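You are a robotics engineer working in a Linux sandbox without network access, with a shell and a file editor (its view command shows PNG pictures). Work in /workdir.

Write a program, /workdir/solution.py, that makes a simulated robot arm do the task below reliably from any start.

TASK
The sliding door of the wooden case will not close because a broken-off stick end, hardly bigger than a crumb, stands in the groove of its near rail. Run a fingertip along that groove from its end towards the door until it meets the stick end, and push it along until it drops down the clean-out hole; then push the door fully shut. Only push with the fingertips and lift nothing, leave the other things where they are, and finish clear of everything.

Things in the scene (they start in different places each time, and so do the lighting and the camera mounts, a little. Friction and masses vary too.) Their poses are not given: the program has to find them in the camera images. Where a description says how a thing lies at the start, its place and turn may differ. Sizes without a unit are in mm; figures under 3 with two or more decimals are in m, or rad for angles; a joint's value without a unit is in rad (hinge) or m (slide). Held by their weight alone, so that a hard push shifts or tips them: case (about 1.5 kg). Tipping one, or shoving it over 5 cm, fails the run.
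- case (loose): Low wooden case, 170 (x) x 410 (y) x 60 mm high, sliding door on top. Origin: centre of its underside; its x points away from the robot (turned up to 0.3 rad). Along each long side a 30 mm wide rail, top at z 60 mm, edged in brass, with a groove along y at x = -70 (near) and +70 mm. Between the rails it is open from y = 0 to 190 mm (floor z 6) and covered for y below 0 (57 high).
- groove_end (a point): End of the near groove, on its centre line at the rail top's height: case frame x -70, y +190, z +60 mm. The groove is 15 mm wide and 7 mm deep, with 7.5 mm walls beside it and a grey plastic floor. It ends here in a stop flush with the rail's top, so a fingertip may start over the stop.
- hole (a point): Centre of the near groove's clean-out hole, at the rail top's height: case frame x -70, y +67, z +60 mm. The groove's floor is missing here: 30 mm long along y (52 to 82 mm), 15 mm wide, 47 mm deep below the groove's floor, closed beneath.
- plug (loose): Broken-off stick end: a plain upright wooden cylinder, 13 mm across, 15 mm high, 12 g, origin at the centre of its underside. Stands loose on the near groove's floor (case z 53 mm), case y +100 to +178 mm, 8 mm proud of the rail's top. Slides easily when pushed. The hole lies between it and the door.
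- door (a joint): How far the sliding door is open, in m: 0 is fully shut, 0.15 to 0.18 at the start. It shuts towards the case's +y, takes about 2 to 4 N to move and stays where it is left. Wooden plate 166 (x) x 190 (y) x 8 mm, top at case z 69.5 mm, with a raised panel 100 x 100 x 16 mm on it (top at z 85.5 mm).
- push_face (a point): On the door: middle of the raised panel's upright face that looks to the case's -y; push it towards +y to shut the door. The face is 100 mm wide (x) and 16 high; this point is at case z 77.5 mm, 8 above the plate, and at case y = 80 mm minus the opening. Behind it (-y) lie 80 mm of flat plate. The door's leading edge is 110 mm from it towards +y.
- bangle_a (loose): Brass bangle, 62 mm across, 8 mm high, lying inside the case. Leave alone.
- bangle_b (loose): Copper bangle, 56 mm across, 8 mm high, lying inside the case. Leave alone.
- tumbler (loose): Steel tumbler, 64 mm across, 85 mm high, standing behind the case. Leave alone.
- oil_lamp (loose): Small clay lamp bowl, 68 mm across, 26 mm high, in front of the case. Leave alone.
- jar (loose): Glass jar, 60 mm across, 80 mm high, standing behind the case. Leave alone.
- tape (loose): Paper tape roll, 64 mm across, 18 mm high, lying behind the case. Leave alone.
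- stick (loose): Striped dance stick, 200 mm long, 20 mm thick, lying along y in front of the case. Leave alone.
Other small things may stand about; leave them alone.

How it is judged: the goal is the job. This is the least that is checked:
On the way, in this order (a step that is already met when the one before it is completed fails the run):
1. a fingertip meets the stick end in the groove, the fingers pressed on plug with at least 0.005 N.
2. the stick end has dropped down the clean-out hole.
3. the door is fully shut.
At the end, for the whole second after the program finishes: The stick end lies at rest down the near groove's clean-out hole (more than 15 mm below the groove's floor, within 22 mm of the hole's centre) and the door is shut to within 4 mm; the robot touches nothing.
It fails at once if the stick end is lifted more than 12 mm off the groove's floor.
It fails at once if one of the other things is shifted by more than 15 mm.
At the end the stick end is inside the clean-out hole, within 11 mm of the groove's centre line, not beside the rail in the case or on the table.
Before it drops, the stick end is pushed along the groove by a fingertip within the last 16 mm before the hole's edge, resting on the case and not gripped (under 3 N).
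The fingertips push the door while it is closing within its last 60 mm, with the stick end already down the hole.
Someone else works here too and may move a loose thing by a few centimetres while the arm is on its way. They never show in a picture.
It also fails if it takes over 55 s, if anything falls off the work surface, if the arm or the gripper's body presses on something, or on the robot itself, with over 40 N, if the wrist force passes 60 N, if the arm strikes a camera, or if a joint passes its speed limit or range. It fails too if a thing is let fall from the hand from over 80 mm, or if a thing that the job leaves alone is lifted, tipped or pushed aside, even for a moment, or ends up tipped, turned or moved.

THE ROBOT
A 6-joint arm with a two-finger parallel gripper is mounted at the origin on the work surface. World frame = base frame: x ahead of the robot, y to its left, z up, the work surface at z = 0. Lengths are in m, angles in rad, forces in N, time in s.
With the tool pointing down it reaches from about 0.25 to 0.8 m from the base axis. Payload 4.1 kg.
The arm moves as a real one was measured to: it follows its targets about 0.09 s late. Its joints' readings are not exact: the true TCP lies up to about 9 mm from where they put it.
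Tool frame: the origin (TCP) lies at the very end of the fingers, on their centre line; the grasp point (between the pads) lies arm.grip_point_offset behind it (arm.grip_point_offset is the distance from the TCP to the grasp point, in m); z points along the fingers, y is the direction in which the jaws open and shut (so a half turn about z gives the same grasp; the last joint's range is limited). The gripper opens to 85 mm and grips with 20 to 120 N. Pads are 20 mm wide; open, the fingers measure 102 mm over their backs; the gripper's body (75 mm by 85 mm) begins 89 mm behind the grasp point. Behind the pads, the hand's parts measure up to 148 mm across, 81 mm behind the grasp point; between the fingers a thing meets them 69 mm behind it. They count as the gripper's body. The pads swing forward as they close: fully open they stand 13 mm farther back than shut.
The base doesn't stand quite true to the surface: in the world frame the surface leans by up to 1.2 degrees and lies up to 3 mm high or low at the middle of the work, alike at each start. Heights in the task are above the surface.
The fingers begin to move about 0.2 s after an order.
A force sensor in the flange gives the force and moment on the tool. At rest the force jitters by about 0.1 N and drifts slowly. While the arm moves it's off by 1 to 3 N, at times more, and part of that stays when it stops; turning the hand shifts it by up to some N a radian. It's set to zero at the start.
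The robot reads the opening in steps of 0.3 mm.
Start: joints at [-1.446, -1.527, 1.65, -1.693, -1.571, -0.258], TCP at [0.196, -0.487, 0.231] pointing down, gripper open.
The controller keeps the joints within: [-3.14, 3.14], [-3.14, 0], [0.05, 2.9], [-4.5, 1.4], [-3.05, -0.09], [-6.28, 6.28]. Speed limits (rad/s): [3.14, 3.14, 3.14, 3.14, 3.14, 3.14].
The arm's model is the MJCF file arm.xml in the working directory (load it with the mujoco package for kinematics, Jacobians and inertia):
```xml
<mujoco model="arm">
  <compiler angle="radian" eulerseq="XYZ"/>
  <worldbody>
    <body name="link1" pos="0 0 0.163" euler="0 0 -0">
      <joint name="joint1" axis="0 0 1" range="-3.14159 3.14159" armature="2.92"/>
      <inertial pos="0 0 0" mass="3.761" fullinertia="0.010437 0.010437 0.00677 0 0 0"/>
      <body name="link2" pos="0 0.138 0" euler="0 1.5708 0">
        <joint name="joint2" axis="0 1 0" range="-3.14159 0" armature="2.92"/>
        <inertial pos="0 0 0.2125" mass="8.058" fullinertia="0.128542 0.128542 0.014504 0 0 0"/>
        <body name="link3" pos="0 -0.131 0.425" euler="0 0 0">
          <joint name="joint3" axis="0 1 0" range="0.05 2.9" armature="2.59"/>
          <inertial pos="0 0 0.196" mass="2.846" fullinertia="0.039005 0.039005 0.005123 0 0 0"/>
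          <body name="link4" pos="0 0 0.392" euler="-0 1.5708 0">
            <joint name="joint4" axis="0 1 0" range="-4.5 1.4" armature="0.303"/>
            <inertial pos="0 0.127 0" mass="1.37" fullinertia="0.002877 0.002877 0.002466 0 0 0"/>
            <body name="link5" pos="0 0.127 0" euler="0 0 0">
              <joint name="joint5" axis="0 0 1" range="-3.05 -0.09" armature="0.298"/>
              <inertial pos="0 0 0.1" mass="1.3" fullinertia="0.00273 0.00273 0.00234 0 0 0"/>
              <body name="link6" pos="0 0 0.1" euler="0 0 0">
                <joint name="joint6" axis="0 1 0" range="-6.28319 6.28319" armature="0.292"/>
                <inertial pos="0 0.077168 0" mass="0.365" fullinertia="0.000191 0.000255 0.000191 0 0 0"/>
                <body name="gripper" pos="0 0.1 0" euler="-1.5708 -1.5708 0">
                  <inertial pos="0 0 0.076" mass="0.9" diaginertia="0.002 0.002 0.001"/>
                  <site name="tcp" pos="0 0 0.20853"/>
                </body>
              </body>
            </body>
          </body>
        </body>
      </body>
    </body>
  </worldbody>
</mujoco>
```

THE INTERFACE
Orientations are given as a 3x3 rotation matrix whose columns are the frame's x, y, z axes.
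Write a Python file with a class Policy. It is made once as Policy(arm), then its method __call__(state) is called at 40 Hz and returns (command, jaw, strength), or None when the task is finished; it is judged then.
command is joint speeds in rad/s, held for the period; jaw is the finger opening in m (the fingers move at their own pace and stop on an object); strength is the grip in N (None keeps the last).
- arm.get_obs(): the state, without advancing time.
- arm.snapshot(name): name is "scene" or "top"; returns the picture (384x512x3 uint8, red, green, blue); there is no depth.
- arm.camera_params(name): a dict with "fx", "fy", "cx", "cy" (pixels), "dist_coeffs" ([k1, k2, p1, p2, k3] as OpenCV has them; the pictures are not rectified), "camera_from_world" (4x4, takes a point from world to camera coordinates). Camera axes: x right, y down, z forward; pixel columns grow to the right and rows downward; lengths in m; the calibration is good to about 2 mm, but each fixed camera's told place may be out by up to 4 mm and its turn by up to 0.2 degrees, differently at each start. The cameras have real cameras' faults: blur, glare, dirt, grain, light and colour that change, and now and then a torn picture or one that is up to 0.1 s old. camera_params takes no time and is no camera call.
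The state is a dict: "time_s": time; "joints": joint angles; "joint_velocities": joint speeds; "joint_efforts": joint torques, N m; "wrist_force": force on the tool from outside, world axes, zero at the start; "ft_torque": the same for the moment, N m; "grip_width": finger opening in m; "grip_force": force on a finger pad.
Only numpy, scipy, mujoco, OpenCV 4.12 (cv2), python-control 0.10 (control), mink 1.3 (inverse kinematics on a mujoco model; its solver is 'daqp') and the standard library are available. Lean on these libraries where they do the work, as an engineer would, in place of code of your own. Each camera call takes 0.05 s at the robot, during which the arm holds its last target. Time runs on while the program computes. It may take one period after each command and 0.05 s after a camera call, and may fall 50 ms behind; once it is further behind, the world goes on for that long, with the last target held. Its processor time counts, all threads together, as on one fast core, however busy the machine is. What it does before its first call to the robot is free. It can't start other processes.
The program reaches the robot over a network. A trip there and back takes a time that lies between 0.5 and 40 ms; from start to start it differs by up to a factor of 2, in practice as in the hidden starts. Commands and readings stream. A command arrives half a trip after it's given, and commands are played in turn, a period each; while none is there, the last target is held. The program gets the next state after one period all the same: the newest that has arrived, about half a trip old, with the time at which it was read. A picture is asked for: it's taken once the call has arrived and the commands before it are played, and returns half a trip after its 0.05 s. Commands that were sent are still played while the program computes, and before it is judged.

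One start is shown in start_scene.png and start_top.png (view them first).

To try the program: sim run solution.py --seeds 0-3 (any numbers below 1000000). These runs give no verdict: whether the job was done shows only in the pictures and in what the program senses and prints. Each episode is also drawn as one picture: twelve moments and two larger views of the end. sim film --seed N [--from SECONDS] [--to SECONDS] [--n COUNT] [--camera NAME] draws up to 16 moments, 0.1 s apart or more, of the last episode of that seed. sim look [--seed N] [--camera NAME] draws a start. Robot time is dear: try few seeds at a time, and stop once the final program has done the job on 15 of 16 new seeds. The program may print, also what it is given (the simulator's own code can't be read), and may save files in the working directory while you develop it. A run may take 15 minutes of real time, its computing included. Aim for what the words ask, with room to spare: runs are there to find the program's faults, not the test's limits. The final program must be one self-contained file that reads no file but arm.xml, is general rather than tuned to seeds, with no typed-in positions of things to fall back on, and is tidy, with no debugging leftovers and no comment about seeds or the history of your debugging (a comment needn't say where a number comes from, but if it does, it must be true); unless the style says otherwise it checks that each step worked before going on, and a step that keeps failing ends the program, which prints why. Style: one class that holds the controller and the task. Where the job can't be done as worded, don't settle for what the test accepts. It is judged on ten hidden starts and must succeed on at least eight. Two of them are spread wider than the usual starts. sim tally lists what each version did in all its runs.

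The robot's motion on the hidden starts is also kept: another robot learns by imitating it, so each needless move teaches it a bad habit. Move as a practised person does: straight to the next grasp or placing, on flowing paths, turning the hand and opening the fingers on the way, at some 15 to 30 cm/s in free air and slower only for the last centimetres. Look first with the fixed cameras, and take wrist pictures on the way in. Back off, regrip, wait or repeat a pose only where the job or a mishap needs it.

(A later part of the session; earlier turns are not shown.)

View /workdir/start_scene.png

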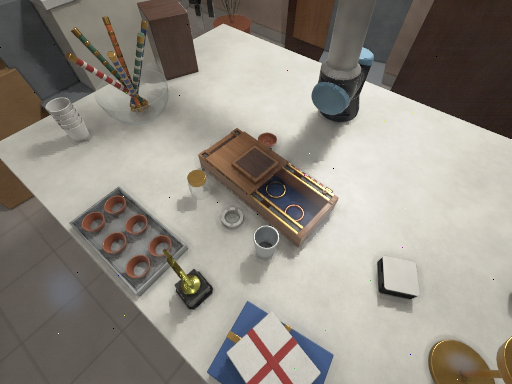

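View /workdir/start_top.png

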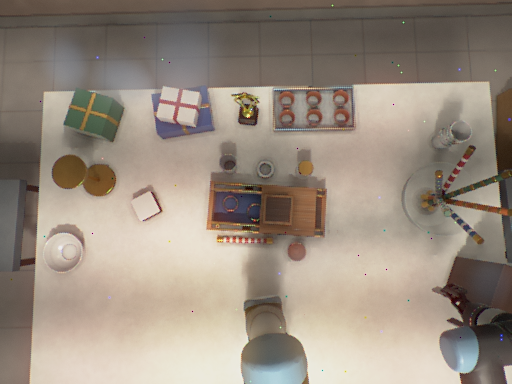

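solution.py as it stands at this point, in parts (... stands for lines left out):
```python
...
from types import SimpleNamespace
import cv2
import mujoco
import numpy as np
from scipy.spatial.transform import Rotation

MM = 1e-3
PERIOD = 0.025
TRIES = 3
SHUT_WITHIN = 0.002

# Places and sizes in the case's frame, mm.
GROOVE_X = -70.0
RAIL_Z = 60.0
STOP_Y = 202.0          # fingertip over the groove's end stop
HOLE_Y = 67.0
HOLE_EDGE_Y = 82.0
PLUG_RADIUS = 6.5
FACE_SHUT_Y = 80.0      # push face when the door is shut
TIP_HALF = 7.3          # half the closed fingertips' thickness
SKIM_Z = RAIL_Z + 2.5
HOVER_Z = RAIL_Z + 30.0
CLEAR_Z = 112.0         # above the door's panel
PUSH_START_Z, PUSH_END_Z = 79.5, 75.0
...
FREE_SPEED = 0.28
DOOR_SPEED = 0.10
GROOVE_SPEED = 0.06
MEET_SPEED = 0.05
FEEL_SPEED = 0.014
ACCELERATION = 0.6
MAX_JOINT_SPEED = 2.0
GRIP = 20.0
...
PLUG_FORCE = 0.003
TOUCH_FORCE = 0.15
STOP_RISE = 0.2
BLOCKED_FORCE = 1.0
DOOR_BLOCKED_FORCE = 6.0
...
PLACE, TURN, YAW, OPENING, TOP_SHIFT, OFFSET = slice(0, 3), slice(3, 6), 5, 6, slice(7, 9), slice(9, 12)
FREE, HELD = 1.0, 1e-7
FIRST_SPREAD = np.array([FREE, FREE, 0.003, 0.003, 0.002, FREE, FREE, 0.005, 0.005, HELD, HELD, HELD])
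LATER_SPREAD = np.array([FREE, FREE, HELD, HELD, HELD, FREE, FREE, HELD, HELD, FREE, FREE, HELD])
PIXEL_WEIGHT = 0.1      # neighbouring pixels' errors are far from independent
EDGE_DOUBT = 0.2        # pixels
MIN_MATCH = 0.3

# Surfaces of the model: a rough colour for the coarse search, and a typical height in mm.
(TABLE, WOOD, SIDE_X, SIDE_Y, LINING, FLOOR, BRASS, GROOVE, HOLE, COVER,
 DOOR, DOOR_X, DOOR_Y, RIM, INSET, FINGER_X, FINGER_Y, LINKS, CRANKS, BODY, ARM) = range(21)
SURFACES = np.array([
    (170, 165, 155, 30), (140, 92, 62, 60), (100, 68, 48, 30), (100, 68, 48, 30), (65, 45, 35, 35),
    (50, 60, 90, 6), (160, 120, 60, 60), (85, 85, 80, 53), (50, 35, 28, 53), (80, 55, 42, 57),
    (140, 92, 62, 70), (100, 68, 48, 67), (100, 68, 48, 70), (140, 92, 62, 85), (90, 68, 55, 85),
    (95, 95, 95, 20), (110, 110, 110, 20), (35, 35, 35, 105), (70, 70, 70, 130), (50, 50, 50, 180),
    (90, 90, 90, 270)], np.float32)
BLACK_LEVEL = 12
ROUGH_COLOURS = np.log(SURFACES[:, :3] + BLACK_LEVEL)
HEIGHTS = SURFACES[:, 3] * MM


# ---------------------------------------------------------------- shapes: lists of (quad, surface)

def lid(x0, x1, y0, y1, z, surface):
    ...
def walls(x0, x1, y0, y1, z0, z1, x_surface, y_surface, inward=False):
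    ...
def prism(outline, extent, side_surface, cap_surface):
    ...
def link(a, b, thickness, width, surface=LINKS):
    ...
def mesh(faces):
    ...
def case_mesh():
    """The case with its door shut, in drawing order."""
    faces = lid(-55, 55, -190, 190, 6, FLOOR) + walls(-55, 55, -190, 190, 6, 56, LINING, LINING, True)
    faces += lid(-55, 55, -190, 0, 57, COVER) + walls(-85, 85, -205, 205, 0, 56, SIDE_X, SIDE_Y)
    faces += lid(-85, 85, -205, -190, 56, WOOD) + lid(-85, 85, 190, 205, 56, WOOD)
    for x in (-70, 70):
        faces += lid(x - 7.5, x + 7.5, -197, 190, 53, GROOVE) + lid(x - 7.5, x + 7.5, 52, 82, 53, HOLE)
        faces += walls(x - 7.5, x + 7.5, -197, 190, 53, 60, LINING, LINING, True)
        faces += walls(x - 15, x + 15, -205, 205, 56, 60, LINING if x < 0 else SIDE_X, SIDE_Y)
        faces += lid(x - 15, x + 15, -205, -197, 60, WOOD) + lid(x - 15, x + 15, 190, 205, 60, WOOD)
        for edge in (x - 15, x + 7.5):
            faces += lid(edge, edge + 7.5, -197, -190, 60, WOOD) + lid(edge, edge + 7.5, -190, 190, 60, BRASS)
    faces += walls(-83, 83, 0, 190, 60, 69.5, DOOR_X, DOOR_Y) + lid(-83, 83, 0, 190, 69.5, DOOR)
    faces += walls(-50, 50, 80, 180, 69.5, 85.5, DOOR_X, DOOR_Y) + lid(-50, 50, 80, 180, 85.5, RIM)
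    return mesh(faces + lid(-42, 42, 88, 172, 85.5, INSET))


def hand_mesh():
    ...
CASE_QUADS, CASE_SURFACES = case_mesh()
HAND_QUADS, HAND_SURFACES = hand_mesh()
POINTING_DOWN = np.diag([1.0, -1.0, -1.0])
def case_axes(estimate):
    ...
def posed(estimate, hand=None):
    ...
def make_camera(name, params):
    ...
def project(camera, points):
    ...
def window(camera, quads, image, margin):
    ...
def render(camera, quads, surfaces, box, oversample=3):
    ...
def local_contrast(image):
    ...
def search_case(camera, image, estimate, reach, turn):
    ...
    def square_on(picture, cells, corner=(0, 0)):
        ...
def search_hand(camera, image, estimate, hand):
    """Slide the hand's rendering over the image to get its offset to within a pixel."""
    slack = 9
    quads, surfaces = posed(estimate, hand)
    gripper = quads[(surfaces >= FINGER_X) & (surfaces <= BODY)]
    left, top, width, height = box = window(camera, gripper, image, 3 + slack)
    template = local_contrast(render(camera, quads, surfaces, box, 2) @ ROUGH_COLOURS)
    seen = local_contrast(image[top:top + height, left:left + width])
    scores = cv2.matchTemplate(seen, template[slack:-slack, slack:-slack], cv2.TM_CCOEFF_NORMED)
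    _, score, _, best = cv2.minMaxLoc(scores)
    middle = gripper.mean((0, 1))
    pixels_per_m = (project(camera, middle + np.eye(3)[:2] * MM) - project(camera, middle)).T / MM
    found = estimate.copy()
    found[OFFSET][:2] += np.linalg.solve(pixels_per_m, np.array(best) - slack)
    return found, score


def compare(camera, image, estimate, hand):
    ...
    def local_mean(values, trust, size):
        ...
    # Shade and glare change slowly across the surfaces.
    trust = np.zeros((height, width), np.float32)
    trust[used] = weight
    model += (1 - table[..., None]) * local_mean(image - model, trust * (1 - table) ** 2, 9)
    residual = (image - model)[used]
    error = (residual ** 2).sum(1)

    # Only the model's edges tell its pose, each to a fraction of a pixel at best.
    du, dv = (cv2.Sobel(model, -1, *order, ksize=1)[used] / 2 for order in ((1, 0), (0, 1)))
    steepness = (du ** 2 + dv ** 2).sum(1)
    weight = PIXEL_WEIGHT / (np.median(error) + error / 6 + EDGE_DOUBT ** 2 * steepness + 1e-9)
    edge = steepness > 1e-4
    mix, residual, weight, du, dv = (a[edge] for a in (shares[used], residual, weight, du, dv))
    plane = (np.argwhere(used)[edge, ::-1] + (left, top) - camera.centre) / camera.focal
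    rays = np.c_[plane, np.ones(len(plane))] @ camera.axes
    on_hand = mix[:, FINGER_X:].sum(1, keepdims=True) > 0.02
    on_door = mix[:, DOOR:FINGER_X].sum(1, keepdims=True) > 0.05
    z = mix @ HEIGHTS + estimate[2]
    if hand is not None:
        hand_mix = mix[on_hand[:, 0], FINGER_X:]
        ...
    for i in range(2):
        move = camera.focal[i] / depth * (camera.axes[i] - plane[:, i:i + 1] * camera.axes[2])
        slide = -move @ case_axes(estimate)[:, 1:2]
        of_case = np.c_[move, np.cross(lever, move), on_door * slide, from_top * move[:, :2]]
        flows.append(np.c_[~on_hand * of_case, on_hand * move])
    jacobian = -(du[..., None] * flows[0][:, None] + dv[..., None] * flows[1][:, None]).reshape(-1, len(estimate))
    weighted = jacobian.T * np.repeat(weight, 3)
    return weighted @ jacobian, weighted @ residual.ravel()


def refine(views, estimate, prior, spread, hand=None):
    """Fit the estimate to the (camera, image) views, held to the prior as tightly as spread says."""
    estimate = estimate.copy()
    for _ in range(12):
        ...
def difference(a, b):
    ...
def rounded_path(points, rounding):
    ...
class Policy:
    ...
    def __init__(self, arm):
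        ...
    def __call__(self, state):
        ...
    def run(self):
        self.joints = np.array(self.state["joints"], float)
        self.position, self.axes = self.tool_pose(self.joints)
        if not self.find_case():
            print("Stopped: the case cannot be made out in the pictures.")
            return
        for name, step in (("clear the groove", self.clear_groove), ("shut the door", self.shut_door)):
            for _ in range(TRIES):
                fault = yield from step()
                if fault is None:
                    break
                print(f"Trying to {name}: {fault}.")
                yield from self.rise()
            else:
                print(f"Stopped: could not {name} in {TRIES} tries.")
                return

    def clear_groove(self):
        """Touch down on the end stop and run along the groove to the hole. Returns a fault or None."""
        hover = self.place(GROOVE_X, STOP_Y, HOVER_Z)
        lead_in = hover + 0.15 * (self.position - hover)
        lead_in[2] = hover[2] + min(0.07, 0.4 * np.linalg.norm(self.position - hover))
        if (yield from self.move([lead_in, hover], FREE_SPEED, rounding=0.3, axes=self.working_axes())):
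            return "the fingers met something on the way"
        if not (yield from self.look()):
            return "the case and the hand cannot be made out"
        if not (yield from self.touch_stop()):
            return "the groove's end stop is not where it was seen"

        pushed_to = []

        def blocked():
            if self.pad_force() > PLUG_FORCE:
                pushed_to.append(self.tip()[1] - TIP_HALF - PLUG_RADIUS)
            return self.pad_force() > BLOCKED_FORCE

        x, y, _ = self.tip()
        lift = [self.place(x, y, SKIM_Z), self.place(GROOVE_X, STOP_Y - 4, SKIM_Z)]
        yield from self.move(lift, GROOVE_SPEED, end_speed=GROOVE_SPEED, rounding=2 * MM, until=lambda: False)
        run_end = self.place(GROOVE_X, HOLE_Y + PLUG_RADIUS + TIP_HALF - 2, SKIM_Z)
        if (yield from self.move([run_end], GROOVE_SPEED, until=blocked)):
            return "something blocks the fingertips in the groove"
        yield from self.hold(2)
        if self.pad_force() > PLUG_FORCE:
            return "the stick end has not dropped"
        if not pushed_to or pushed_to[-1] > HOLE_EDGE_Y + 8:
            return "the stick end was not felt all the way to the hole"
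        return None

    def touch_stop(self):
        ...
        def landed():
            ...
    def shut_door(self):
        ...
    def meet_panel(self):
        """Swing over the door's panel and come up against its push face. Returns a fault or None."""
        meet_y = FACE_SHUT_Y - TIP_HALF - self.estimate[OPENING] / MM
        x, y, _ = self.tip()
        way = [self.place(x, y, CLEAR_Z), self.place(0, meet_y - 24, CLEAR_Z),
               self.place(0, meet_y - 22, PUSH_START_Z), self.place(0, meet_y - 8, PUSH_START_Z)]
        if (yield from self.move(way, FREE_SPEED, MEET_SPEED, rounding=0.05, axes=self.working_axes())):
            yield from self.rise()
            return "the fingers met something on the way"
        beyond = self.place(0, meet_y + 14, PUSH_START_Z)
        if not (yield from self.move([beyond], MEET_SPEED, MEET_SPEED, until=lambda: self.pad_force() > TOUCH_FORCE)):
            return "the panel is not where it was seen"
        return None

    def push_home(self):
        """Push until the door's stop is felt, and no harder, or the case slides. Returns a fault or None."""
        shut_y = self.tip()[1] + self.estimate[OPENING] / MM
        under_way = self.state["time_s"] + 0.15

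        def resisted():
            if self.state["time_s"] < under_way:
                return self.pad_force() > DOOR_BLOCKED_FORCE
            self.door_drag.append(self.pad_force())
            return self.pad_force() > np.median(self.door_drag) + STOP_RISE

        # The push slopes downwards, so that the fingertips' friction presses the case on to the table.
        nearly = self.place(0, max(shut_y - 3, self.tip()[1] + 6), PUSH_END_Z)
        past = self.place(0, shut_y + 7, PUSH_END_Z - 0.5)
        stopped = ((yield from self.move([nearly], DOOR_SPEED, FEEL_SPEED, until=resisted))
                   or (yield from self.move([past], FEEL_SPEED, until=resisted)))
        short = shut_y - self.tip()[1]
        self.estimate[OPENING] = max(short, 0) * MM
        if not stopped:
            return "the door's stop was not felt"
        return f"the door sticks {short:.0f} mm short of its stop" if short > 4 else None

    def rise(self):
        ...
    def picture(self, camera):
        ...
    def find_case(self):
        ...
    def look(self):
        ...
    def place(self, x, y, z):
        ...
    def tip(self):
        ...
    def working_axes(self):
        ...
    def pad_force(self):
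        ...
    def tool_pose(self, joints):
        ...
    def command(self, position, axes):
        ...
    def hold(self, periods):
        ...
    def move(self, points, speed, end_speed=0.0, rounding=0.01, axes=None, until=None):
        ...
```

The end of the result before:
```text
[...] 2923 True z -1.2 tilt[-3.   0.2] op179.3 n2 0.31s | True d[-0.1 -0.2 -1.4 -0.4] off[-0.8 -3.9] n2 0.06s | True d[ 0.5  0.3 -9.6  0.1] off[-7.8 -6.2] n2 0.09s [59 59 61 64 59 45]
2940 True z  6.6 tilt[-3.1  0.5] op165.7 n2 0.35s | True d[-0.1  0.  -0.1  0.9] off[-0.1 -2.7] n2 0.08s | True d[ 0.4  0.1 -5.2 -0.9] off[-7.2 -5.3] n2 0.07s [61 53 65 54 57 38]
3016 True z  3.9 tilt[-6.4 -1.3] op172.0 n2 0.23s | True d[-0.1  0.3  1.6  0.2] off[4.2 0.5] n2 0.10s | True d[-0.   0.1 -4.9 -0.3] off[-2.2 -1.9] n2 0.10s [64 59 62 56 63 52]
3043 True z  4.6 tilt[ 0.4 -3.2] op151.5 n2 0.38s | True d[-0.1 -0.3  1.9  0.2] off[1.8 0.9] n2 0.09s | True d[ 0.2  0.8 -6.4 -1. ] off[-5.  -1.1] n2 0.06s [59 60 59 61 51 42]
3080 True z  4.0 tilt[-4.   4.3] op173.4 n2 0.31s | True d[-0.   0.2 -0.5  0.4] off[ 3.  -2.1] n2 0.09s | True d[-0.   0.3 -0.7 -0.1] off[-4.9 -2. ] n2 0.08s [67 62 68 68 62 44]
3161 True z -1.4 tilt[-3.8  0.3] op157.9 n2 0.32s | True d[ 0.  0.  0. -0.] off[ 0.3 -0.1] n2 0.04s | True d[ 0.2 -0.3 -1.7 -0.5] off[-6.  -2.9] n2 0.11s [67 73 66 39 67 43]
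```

```bash
cd /workdir; cat > t7.py <<'E'
import pickle,re
src=open('solution.py').read().replace("    # Only the model's edges","    DBG[:]=[image,model,used]\n    # Only the model's edges").replace("    plane = (np.argwhere","    DBG.extend([edge,weight])\n    plane = (np.argwhere").replace("    return weighted @ jacobian,","    DBG.append(((jacobian[:,1]+jacobian[:,6])*np.repeat(weight,3)*residual.ravel()).reshape(-1,3).sum(1))\n    return weighted @ jacobian,")
DBG=[];exec(src)
np.set_printoptions(precision=1,suppress=True,linewidth=200)
d=pickle.load(open('data/ep_2504559.pkl','rb'));cam=make_camera('scene',d['cp']['scene'])
raw=[p[2] for p in d['pics'] if p[0]==2][0];im=cv2.GaussianBlur(np.log(raw.astype(np.float32)+12),(5,5),.6)
e=d['looks'][0][2].copy();e[6]=0;e[9:]=(-.007,-.0025,-.004);hand=d['looks'][2][1]
e0=e.copy()
for i in range(12):
    H,g=compare(cam,im,e,hand)
    if i==0:D=list(DBG)
    e+=np.linalg.solve(H+np.diag(LATER_SPREAD**-2.),g)*1.3;print((e-e0)*1000)
I,M,used,edge,w,pull=D;pl=np.zeros(used.shape);t=np.zeros(used.sum());t[edge]=pull;pl[used]=t;pl/=np.abs(pl).max()
v=[(128+I*110),(128+M*110),(128+(I-M)*300)*used[...,None],np.dstack([pl.clip(0,1),pl*0,(-pl).clip(0,1)])*400]
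v=[cv2.resize(a.clip(0,255).astype(np.uint8)[...,::-1],(800,720),interpolation=0) for a in v];cv2.imwrite('v.png',np.vstack([np.hstack(v[:2]),np.hstack(v[2:])]))
E
python t7.py
```

View /workdir/v.png

```text
[ 0.3  1.4  0.   0.   0.  -5.6  0.5  0.   0.   0.2 -0.2 -0. ]
[ 0.6  2.   0.  -0.   0.  -6.9  0.6  0.   0.   0.3 -0.5 -0. ]
[ 0.8  2.3  0.  -0.   0.  -7.2  0.7  0.   0.   0.4 -0.7 -0. ]
[ 0.7  2.5  0.  -0.   0.  -8.1  0.7  0.   0.   0.5 -0.8 -0. ]
[ 0.7  2.5  0.  -0.   0.  -8.1  0.6  0.   0.   0.6 -0.9 -0. ]
[ 0.7  2.4  0.  -0.   0.  -8.2  0.6  0.   0.   0.7 -0.9 -0. ]
[ 0.7  2.4  0.  -0.   0.  -7.6  0.6  0.   0.   0.8 -1.  -0. ]
[ 0.7  2.5  0.  -0.   0.  -7.9  0.6  0.   0.   0.8 -1.  -0. ]
[ 0.7  2.4  0.  -0.   0.  -8.1  0.6  0.   0.   0.9 -1.1 -0. ]
[ 0.7  2.4  0.  -0.   0.  -7.5  0.6  0.   0.   0.9 -1.1 -0. ]
[ 0.7  2.5  0.  -0.   0.  -7.9  0.6  0.   0.   0.9 -1.2 -0. ]
[ 0.7  2.4  0.  -0.   0.  -8.1  0.6  0.   0.   0.9 -1.2 -0. ]
```

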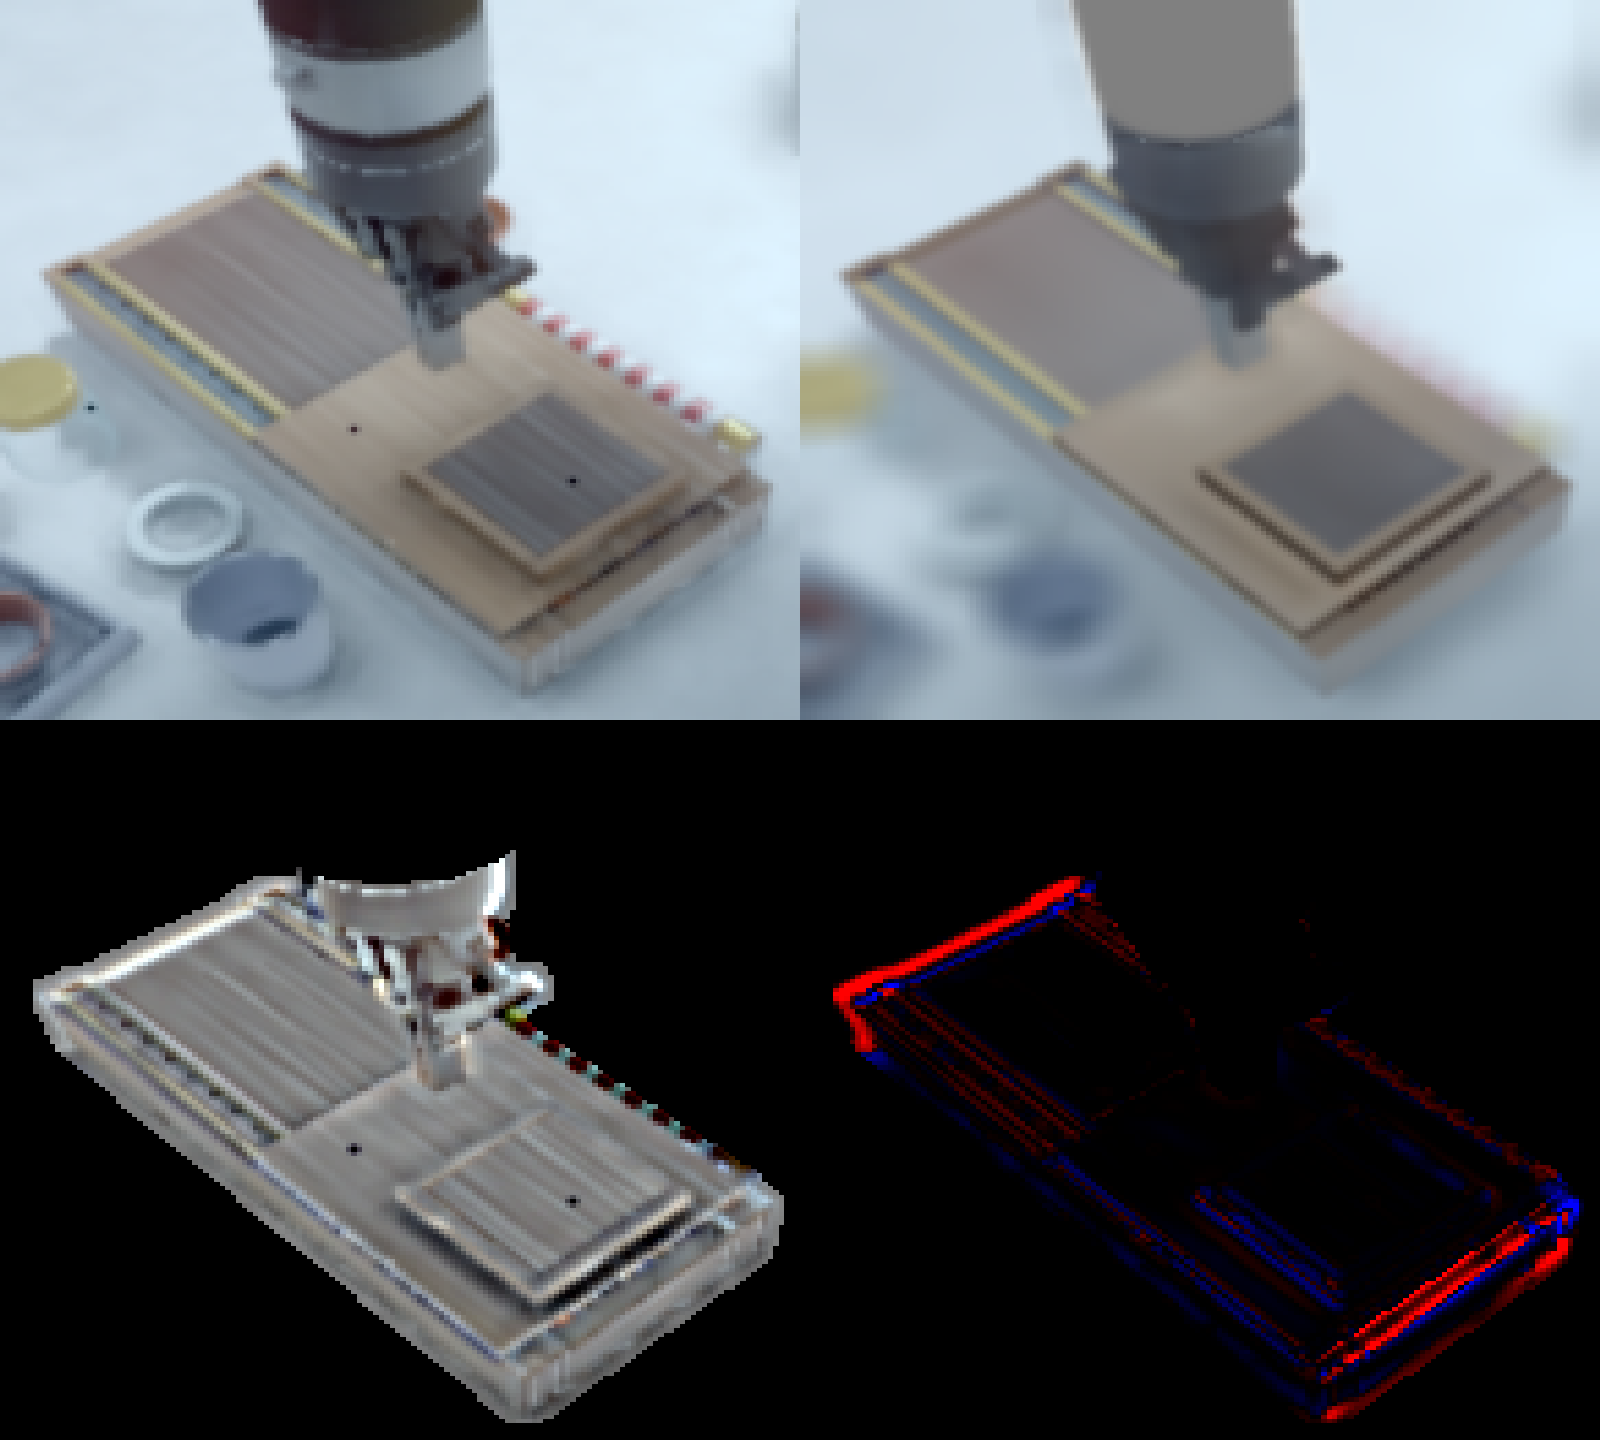

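```bash
cd /workdir; python - <<'E'
s=open('solution.py').read()
def rep(a,b):
    global s
    assert s.count(a)==1,a
    s=s.replace(a,b)
a=s.index("(TABLE, WOOD");b=s.index("BLACK_LEVEL = 12")
s=s[:a]+'''(TABLE, OPEN_END, COVERED_END, SIDE_X, SIDE_Y, LINING, FLOOR, BRASS, GROOVE, HOLE, COVER,
 DOOR, DOOR_X, DOOR_Y, RIM, INSET, FINGER_X, FINGER_Y, LINKS, CRANKS, BODY, ARM) = range(22)
SURFACES = np.array([
    (170, 165, 155, 30), (140, 92, 62, 60), (140, 92, 62, 60), (100, 68, 48, 30), (100, 68, 48, 30),
    (65, 45, 35, 35), (50, 60, 90, 6), (160, 120, 60, 60), (85, 85, 80, 53), (50, 35, 28, 53),
    (100, 72, 56, 57), (140, 92, 62, 70), (100, 68, 48, 67), (100, 68, 48, 70), (140, 92, 62, 85),
    (90, 68, 55, 85), (95, 95, 95, 20), (110, 110, 110, 20), (35, 35, 35, 105), (70, 70, 70, 130),
    (50, 50, 50, 180), (90, 90, 90, 270)], np.float32)
'''+s[b:]
rep("-190, 56, WOOD) + lid(-85, 85, 190, 205, 56, WOOD)","-190, 56, COVERED_END) + lid(-85, 85, 190, 205, 56, OPEN_END)")
rep("-197, 60, WOOD) + lid(x - 15, x + 15, 190, 205, 60, WOOD)","-197, 60, COVERED_END) + lid(x - 15, x + 15, 190, 205, 60, OPEN_END)")
rep("-190, 60, WOOD)","-190, 60, COVERED_END)")
open('solution.py','w').write(s)
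E
export OMP_NUM_THREADS=1; python replay.py solution
cat > stress.py <<'E'
import pickle,time,glob,sys,numpy as np,cv2,solution as S
for a in sys.argv[1:]: exec('S.'+a)
np.set_printoptions(precision=1,suppress=True,linewidth=200)
exec(open('replay.py').read().split("linewidth=200)\n")[1].split("sc=[]")[0])
rng=np.random.default_rng(0)
def tear(im):
    im=im.copy();r=rng.integers(130,230);im[r:]=np.roll(im[r:],rng.choice([-1,1])*rng.integers(2,14),1);return im
for f in sorted(glob.glob('data/ep_*')):
    d=pickle.load(open(f,'rb'));a=Arm(d['cp']);P=S.Policy(a);P.hold=lambda n:iter(());a.load([p for p in d['pics'] if p[0]==0]);P.find_case();e=P.estimate.copy();o=f[8:12]
    def look():
        try: next(P.look())
        except StopIteration as x: return x.value
    def rel(): return np.r_[P.place(-70,202,60)[:2],P.place(-70,70,60)[:2],P.estimate[6]]*1e3
    P.position,P.axes=d['looks'][1][1];pics=[p for p in d['pics'] if p[0]==1];a.load(pics);look();ref=rel()
    for mode in('moved','torn'):
        E=[];N=[]
        for i in range(8):
            P.estimate=e.copy();a.load(pics)
            if mode=='moved': P.estimate[[0,1,5,9,10]]+=rng.uniform(-1,1,5)*(.05,.05,.15,.008,.008)
            else: q=a.pics['scene']*3;q[i%2]=tear(q[i%2]);a.pics['scene']=q
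            E.append(np.abs(rel()-ref).max() if look() else -1);N.append(a.n['scene'])
        o+=' %s %s %s'%(mode,np.array(E),''.join(map(str,N)))
    E=[]
    for i in range(4):
        P.estimate=None;a.load([p for p in d['pics'] if p[0]==0]);c=('scene','top')[i//2];q=a.pics[c]*3;q[i%2]=tear(q[i%2]);a.pics[c]=q
        E.append(S.difference(P.estimate,e)*1e3 if P.find_case() else -1)
    print(o,'first',np.array(E))
E
python stress.py
```

```text
2504 True z  5.2 tilt[ 1.3 -1. ] op175.9 n2 0.31s | True d[-0.2  0.1  1.   0.7] off[ 1.5 -0.5] n2 0.07s | True d[ 2.6  8.7 -8.  -1.1] off[-5.2 -3.2] n2 0.21s [48 65 56 62 44 42]
2537 True z -1.6 tilt[-1.1  0.6] op175.6 n2 0.27s | True d[-0.   0.2 -0.1  0.3] off[ 3.3 -2.3] n2 0.13s | True d[ 0.3  0.3 -7.7 -0.2] off[-3.7 -3.6] n2 0.14s [66 62 65 68 59 42]
2815 True z  0.1 tilt[-1.8  1.9] op152.8 n2 0.33s | True d[ 0.  -0.2  0.7 -0.5] off[ 7.8 -3. ] n2 0.14s | True d[  0.5   0.2 -10.4   1.6] off[-0.5 -3.1] n2 0.12s [58 63 64 54 58 31]
2923 True z -0.7 tilt[-2.7 -0.4] op179.1 n2 0.33s | True d[-0.3 -0.3 -2.1 -0.7] off[-0.5 -3.8] n2 0.06s | True d[ 0.5  0.1 -7.9 -0.1] off[-7.2 -5.9] n2 0.08s [59 59 61 65 60 45]
2940 True z  5.9 tilt[-1.3  0.3] op166.6 n2 0.42s | True d[-0.   0.1 -0.   0.4] off[-0.6 -2.9] n2 0.06s | True d[ 0.1 -0.2 -6.1 -1.1] off[-7.7 -5.7] n2 0.08s [61 53 65 53 57 37]
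3016 True z  2.5 tilt[-4.2 -0.6] op172.6 n2 0.25s | True d[-0.  -0.   1.  -0.1] off[3.1 0.1] n2 0.10s | True d[-0.2 -0.2 -4.4 -0.5] off[-3.1 -2.9] n2 0.09s [64 58 62 57 63 53]
3043 True z  3.5 tilt[ 1.2 -2.9] op152.2 n2 0.40s | True d[-0.1 -0.1  2.   0.3] off[1.1 0.7] n2 0.09s | True d[ 0.3  0.3 -6.1 -1. ] off[-5.9 -1.8] n2 0.08s [58 59 58 60 49 42]
3080 True z  2.8 tilt[-1.8  4.9] op173.7 n2 0.32s | True d[-0.1  0.2 -0.7  0.5] off[ 2.  -2.2] n2 0.08s | True d[-0.2  0.2 -0.3 -0.4] off[-5.6 -2.5] n2 0.11s [67 62 68 67 62 44]
3161 True z -1.6 tilt[-2.5  0.3] op158.0 n2 0.33s | True d[-0.   0.1 -0.1  0.1] off[ 0.3 -0.2] n2 0.06s | True d[ 0.3 -0.2 -1.7 -0.6] off[-6.2 -3. ] n2 0.11s [67 73 66 38 67 42]
2504 moved [0.1 0.1 0.2 0.1 0.1 0.2 0.2 0.1] 22222222 torn [0.1 0.  0.1 0.  0.1 0.  0.1 0. ] 34343434 first [1.4 0.  0.2 0. ]
2537 moved [0.1 0.  0.1 0.  0.  0.1 0.  0.1] 22222222 torn [0.1 0.7 0.1 0.8 0.1 0.  0.1 0. ] 32322434 first [0.  0.  0.  0.2]
2815 moved [0.1 0.1 0.1 0.1 0.1 0.1 0.1 0.1] 22222222 torn [0.  0.  0.  0.  0.  0.8 0.  0. ] 34343234 first [0. 0. 0. 0.]
2923 moved [0.2 0.2 0.3 0.3 0.2 0.3 0.2 0.2] 22222222 torn [0.1 0.  0.1 1.3 0.1 0.  0.1 0.2] 34323432 first [0.5 0.  0.1 0. ]
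2940 moved [0.1 0.1 0.1 0.1 0.2 0.2 0.1 0.1] 22222222 torn [0.1 0.  0.1 0.8 0.1 0.6 0.1 0.7] 34323232 first [0.4 0.  0.4 0. ]
3016 moved [0.  0.2 0.1 0.1 0.  0.  0.  0.1] 22222222 torn [0.1 0.  0.1 0.  0.1 0.  0.3 0. ] 34343424 first [ 0.9  0.4 13.5 14.1]
3043 moved [0.2 0.1 0.1 0.1 0.2 0.1 0.1 0.1] 22222222 torn [0.1 0.  0.1 0.  0.1 0.  0.2 0. ] 34343424 first [0.4 0.  0.  0. ]
3080 moved [0.1 0.1 0.  0.1 0.1 0.1 0.1 0.1] 22222222 torn [0.  0.  0.  0.3 0.  0.  0.  0. ] 34323434 first [0. 0. 0. 0.]
3161 moved [-1.   0.1  0.1  0.   0.1  0.1 -1.  -1. ] 62222266 torn [0.1 0.  0.2 1.1 0.1 0.  0.1 0. ] 34223434 first [0.3 0.4 0.3 0. ]
```

```bash
cd /workdir; python - <<'E'
s=open('solution.py').read()
a=s.index("    slack = 9\n");b=s.index("    _, score, _, best")
s=s[:a]+'''    slack = 9
    quads, surfaces = (part[len(CASE_QUADS):] for part in posed(estimate, hand))
    gripper = quads[surfaces <= CRANKS]
    left, top, width, height = box = window(camera, gripper, image, 3 + slack)
    template = (render(camera, quads, surfaces, box, 2) @ ROUGH_COLOURS).mean(2)
    seen = image[top:top + height, left:left + width].mean(2)
    scores = cv2.matchTemplate(seen, template[slack:-slack, slack:-slack], cv2.TM_CCOEFF_NORMED)
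'''+s[b:]
open('solution.py','w').write(s)
E
export OMP_NUM_THREADS=1; python replay.py solution | cut -c 45-; sed -i 's/S.difference(P.estimate,e)\*1e3/S.difference(P.estimate[:7],e[:7])*1e3/' stress.py; python stress.py
cat > shift.py <<'E'
import pickle,glob
from solution import *
np.set_printoptions(precision=2,suppress=True,linewidth=200)
for f in sorted(glob.glob('data/ep_*')):
    d=pickle.load(open(f,'rb'));cam=make_camera('scene',d['cp']['scene']);e=d['looks'][0][2];sc=[p[2] for p in d['pics'] if p[1]=='scene']
    a,b=[local_contrast(np.log(np.mean(x,0).astype(np.float32)+12))[...,0].copy() for x in(sc[:2],sc[-2:])];o=[]
    for P in((85,205,25),(85,-205,30),(-85,205,50)):
        u,v=project(cam,e[:3]+case_axes(e)@np.array(P)*MM).astype(int)
        try: o.append(cv2.findTransformECC(a[v-6:v+7,u-6:u+7],b[v-6:v+7,u-6:u+7],np.eye(2,3,dtype=np.float32),cv2.MOTION_TRANSLATION,(3,50,1e-4),None,1)[1][:,2])
        except cv2.error: o.append(None)
    print(f[8:12],*o)
E
python shift.py
```

```text
0.29s | True d[-0.2  0.1  0.9  0.8] off[ 1.5 -0.5] n2 0.10s | True d[ 2.5  8.6 -7.7 -1.1] off[-5.2 -3.1] n6 0.92s [48 65 56 79 44 77]
0.26s | True d[-0.   0.2 -0.1  0.4] off[ 3.3 -2.3] n2 0.12s | True d[ 0.3  0.2 -7.7 -0.3] off[-3.9 -3.7] n2 0.08s [66 62 65 88 59 75]
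0.31s | True d[ 0.  -0.2  0.5 -0.5] off[ 7.7 -3. ] n2 0.09s | True d[  0.5   0.2 -10.2   1.5] off[-0.8 -3.2] n2 0.09s [58 63 64 90 58 86]
0.29s | True d[-0.4 -0.3 -2.3 -0.8] off[-0.5 -3.8] n2 0.08s | True d[ 0.6  0.1 -7.8 -0.1] off[-7.5 -6. ] n2 0.09s [59 59 61 81 60 89]
0.38s | True d[-0.   0.   0.2  0.4] off[-0.6 -2.9] n2 0.11s | True d[ 0.2  0.  -6.  -0.8] off[-8.1 -6.2] n2 0.11s [61 53 65 78 57 55]
0.23s | True d[-0.  -0.   1.  -0.1] off[3.1 0. ] n2 0.08s | True d[-0.2 -0.2 -4.4 -0.5] off[-3.4 -3.1] n2 0.12s [64 58 62 83 63 64]
0.36s | True d[-0.1 -0.1  2.   0.2] off[1.1 0.6] n2 0.11s | True d[ 0.3  0.4 -6.1 -1. ] off[-6.8 -2.7] n2 0.07s [58 59 58 81 49 65]
0.29s | True d[-0.1  0.2 -0.7  0.5] off[ 2.  -2.2] n2 0.10s | True d[-0.1  0.2 -0.3 -0.4] off[-5.7 -2.5] n2 0.08s [67 62 68 90 62 66]
0.30s | True d[-0.  -0.  -0.   0.1] off[ 0.3 -0.2] n2 0.11s | True d[ 0.3 -0.  -1.7 -0.6] off[-6.7 -3.3] n2 0.09s [67 73 66 78 67 59]
2504 moved [0.  0.1 0.1 0.1 0.1 0.  0.1 0. ] 22222222 torn [0.1 0.  0.1 0.  0.1 0.  0.1 0. ] 34343434 first [1.4 0.  0.2 0. ]
2537 moved [0.1 0.1 0.1 0.1 0.1 0.  0.  0.1] 22222222 torn [0.  0.6 0.  0.8 0.  0.  0.  0. ] 32322434 first [0.  0.  0.  0.1]
2815 moved [0.1 0.1 0.  0.1 0.1 0.  0.1 0. ] 22222222 torn [0.1 0.  0.1 0.  0.1 0.7 0.1 0. ] 34343234 first [0. 0. 0. 0.]
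2923 moved [0.  0.1 0.1 0.1 0.1 0.1 0.  0.1] 22222222 torn [0.1 0.  0.1 1.3 0.1 0.  0.1 0.4] 34323432 first [0.5 0.  0.1 0. ]
2940 moved [0.1 0.1 0.  0.  0.2 0.1 0.1 0. ] 22222222 torn [0.1 0.  0.1 0.9 0.1 0.6 0.1 0.8] 34323232 first [0.4 0.  0.4 0. ]
3016 moved [0.1 0.1 0.1 0.1 0.1 0.1 0.1 0.1] 22222222 torn [0.  0.  0.  0.  0.  0.  0.2 0. ] 34343424 first [0.9 0.4 0.4 0.4]
3043 moved [0.1 0.  0.  0.1 0.  0.  0.1 0. ] 22222222 torn [0.1 0.  0.1 0.  0.1 0.  0.2 0. ] 34343424 first [0.4 0.  0.  0. ]
3080 moved [0.  0.1 0.  0.1 0.1 0.  0.1 0.1] 22222222 torn [0.1 0.  0.1 0.6 0.1 0.  0.1 0. ] 34323434 first [0. 0. 0. 0.]
3161 moved [0.2 0.2 0.2 0.2 0.1 0.1 0.2 0.1] 22222222 torn [0.1 0.  0.1 0.9 0.1 0.  0.1 0. ] 34223434 first [0.3 0.4 0.3 0. ]
2504 [2.34 2.81] [2.25 2.88] [2.57 2.37]
2537 [-0.09  0.15] [0.26 0.09] [0.33 0.13]
2815 [0.25 0.21] [0.11 0.21] [ 0.17 -0.  ]
2923 [-0.23  0.17] [0.37 0.79] [0.05 0.03]
2940 [-0.28  0.11] [0.12 0.23] [0.19 0.23]
3016 [0.08 0.24] [0.44 0.38] [0.21 0.14]
3043 [0.02 0.18] [ 0.11 -0.11] [0.29 0.47]
3080 [-0.03  0.12] [0.19 0.18] [0.26 0.29]
3161 [-0.02  0.02] [ 0.07 -0.09] [0.08 0.07]
```

```bash
cd /workdir; python - <<'E'
s=open('solution.py').read()
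def rep(a,b):
    global s
    assert s.count(a)==1,a
    s=s.replace(a,b)
rep("        x, y, _ = self.tip()\n        way =","        speed = MEET_SPEED if self.estimate[OPENING] > NEARLY_SHUT else FEEL_SPEED\n        x, y, _ = self.tip()\n        way =")
rep("self.move(way, FREE_SPEED, MEET_SPEED,","self.move(way, FREE_SPEED, speed,")
rep("self.move([beyond], MEET_SPEED, MEET_SPEED,","self.move([beyond], speed, speed,")
rep('''        nearly = self.place(0, max(shut_y - 3, self.tip()[1] + 6), PUSH_END_Z)
        past = self.place(0, shut_y + 7, PUSH_END_Z - 0.5)
        stopped = ((yield from self.move([nearly], DOOR_SPEED, FEEL_SPEED, until=resisted))
                   or (yield from self.move([past], FEEL_SPEED, until=resisted)))
''','''        nearly, past = self.place(0, shut_y - 3, PUSH_END_Z), self.place(0, shut_y + 7, PUSH_END_Z - 0.5)
        stopped = False
        if self.estimate[OPENING] > NEARLY_SHUT:
            stopped = yield from self.move([nearly], DOOR_SPEED, FEEL_SPEED, until=resisted)
        if not stopped:
            stopped = yield from self.move([past], FEEL_SPEED, until=resisted)
''')
rep("SHUT_WITHIN = 0.002\n","SHUT_WITHIN = 0.002\nNEARLY_SHUT = 0.015\n")
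rep('''                print(f"Stopped: could not {name} in {TRIES} tries.")
                return
''','''                print(f"Stopped: could not {name} in {TRIES} tries.")
                return
        print("Done: the stick end is down the hole and the door is shut.")
''')
open('solution.py','w').write(s)
s=open('shim.txt').read()
rep("s.tag='over'; return (yield from super().shut_door())","s.tag='over'; r=yield from super().shut_door(); yield from s.look(); return r")
open('shim.txt','w').write(s)
E
cat solution.py shim.txt > dev.py; sed -i 's/if s.nt==1/if s.nt==0/' faults.txt; cat dev.py faults.txt > devf.py; sim run devf.py --seeds 10;  sim run dev.py --seeds 4,5,6,12,13
```

```text
seed 10: ran (16.76 s, 0.38 s of it while the program computed)
  peaks (forces smoothed over 0.04 s; joint_speed as a share of its limit): {'wrist_N': 11.94, 'joint_speed': 0.24}
  printed:
    found True [532.5 -12.7   3.3  -0.6   0.1 -57.7 154.5  -2.6  -4.    0.    0.    3.3] 4
    look t=3.6 True d(x,y,yaw) [-30.   35.1 -81.8] open 155.0 off [4.5 1.5 3.3] 2
    touch True [-0.   0.3 -3.8] [-74.4 200.4  60. ]
    plug y 162.1 -> 81.1, force median 0.026 max 0.029, n 55
    push: expected stop 59.9, ended 66.3 force mid 1.21 slow 1.02 last 1.02
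    look t=12.3 True d(x,y,yaw) [ 0.2 -0.2 -5.1] open 6.0 off [-2.2 -1.1 -3.8] 2
    look t=12.6 True d(x,y,yaw) [ 0.   0.1 -0.2] open 6.0 off [-2.1 -1.  -3.8] 2
    Trying to shut the door: the door's stop was not felt.
    plug y 162.1 -> 81.1, force median 0.026 max 0.029, n 55
    push: expected stop 71.5, ended 71.5 force mid 1.04 slow 1.04 last 2.18
    look t=15.4 True d(x,y,yaw) [ 0.1  0.3 -1. ] open -0.4 off [-1.3 -0.8 -3.8] 2
    Done: the stick end is down the hole and the door is shut.
    data/ep_3154472.pkl
seed 10 drawn, picture: /workdir/pics/film_25_10.png
1 run
seed 4: ran (13.52 s, 0.34 s of it while the program computed)
  peaks (forces smoothed over 0.04 s; joint_speed as a share of its limit): {'wrist_N': 9.07, 'joint_speed': 0.23}
  printed:
    found True [ 565.9  -32.4    5.2    1.3   -1.  -207.7  175.9   -3.1   -2.3    0.     0.     5.2] 4
    look t=3.8 True d(x,y,yaw) [-0.1  0.1  1.5] open 176.6 off [ 1.6 -0.5  5.2] 2
    touch True [-2.5 -2.1 -2.2] [-73.7 199.6  60. ]
    plug y 129.1 -> 81.1, force median 0.023 max 0.067, n 33
    push: expected stop 71.8, ended 72.2 force mid 1.21 slow 1.04 last 2.34
    look t=12.0 True d(x,y,yaw) [ 0.  -0.4 -9.2] open -1.1 off [-4.8 -3.2 -2.2] 2
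    Done: the stick end is down the hole and the door is shut.
    data/ep_2504559.pkl
seed 5: ran (13.68 s, 0.3 s of it while the program computed)
  peaks (forces smoothed over 0.04 s; joint_speed as a share of its limit): {'wrist_N': 8.66, 'joint_speed': 0.26}
  printed:
    found True [ 546.5  122.3    3.4   -2.3   -2.5 -106.3  150.7   -2.1    0.4    0.     0.     3.4] 4
    look t=4.2 True d(x,y,yaw) [0.  0.3 2.5] open 150.5 off [ 5.3 -5.1  3.4] 2
    touch True [ 0.8 -4.5 -4. ] [-74.6 202.1  60. ]
    plug y 130.6 -> 82.6, force median 0.016 max 0.047, n 33
    push: expected stop 70.7, ended 72.9 force mid 1.22 slow 1.04 last 1.70
    look t=12.2 True d(x,y,yaw) [ 0.1 -0.5 -6.8] open -1.5 off [-1.3 -4.  -4. ] 2
    Done: the stick end is down the hole and the door is shut.
    data/ep_3218404.pkl
seed 6: ran (13.49 s, 0.26 s of it while the program computed)
  peaks (forces smoothed over 0.04 s; joint_speed as a share of its limit): {'wrist_N': 11.91, 'joint_speed': 0.27}
  printed:
    found True [506.3  41.9   0.9  -4.6   0.9 -54.5 171.6  -3.8  -1.7   0.    0.    0.9] 4
    look t=3.8 True d(x,y,yaw) [-0.1  0.2 -1.8] open 171.4 off [ 4.1 -2.6  0.9] 2
    touch True [-0.9 -3.1 -6.5] [-74.9 201.3  60. ]
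    plug y 145.6 -> 81.1, force median 0.018 max 0.032, n 44
    push: expected stop 71.8, ended 71.9 force mid 1.21 slow 1.04 last 2.57
    look t=12.0 True d(x,y,yaw) [ 0.4  0.2 -6.7] open -0.2 off [-2.1 -3.3 -6.5] 2
    Done: the stick end is down the hole and the door is shut.
    data/ep_2698915.pkl
seed 12: ran (14.04 s, 0.38 s of it while the program computed)
  peaks (forces smoothed over 0.04 s; joint_speed as a share of its limit): {'wrist_N': 9.23, 'joint_speed': 0.29}
  printed:
    found True [ 460.2   96.4   -2.8    0.2   -1.2 -163.4  177.     0.3    1.4    0.     0.    -2.8] 4
    look t=4.1 True d(x,y,yaw) [ 0. -0.  0.] open 177.0 off [ 3.4 -2.9 -2.8] 2
    touch True [-1.1 -2.9 -9.1] [-74.5 201.3  60. ]
    plug y 117.1 -> 82.6, force median 0.017 max 0.049, n 24
    push: expected stop 71.9, ended 73.5 force mid 1.21 slow 1.05 last 2.17
    look t=12.6 True d(x,y,yaw) [ 0.2  0.4 -0.6] open -1.5 off [-3.1 -2.3 -9.1] 2
    Done: the stick end is down the hole and the door is shut.
    data/ep_3359623.pkl
seed 13: ran (14.0 s, 0.39 s of it while the program computed)
  peaks (forces smoothed over 0.04 s; joint_speed as a share of its limit): {'wrist_N': 10.21, 'joint_speed': 0.28}
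  printed:
    found True [ 480.7  115.2    1.3   -6.6   -0.8 -117.   177.     4.7    0.2    0.     0.     1.3] 4
    look t=4.2 True d(x,y,yaw) [ 0.   0.3 -0.5] open 176.8 off [ 1.5 -3.7  1.3] 2
    touch True [-4.1 -3.4 -6.5] [-75.7 201.7  60. ]
    plug y 174.0 -> 81.1, force median 0.014 max 0.089, n 63
    push: expected stop 70.5, ended 72.1 force mid 1.22 slow 1.05 last 1.88
    look t=12.5 True d(x,y,yaw) [ 0.3  0.1 -4.8] open -0.2 off [-6.9 -3.2 -6.5] 2
    Done: the stick end is down the hole and the door is shut.
    data/ep_2557725.pkl
seed 4 drawn, picture: /workdir/pics/film_30_4.png
seed 5 drawn, picture: /workdir/pics/film_30_5.png
seed 6 drawn, picture: /workdir/pics/film_30_6.png
seed 12 drawn, picture: /workdir/pics/film_30_12.png
seed 13 drawn, picture: /workdir/pics/film_30_13.png
5 run
```

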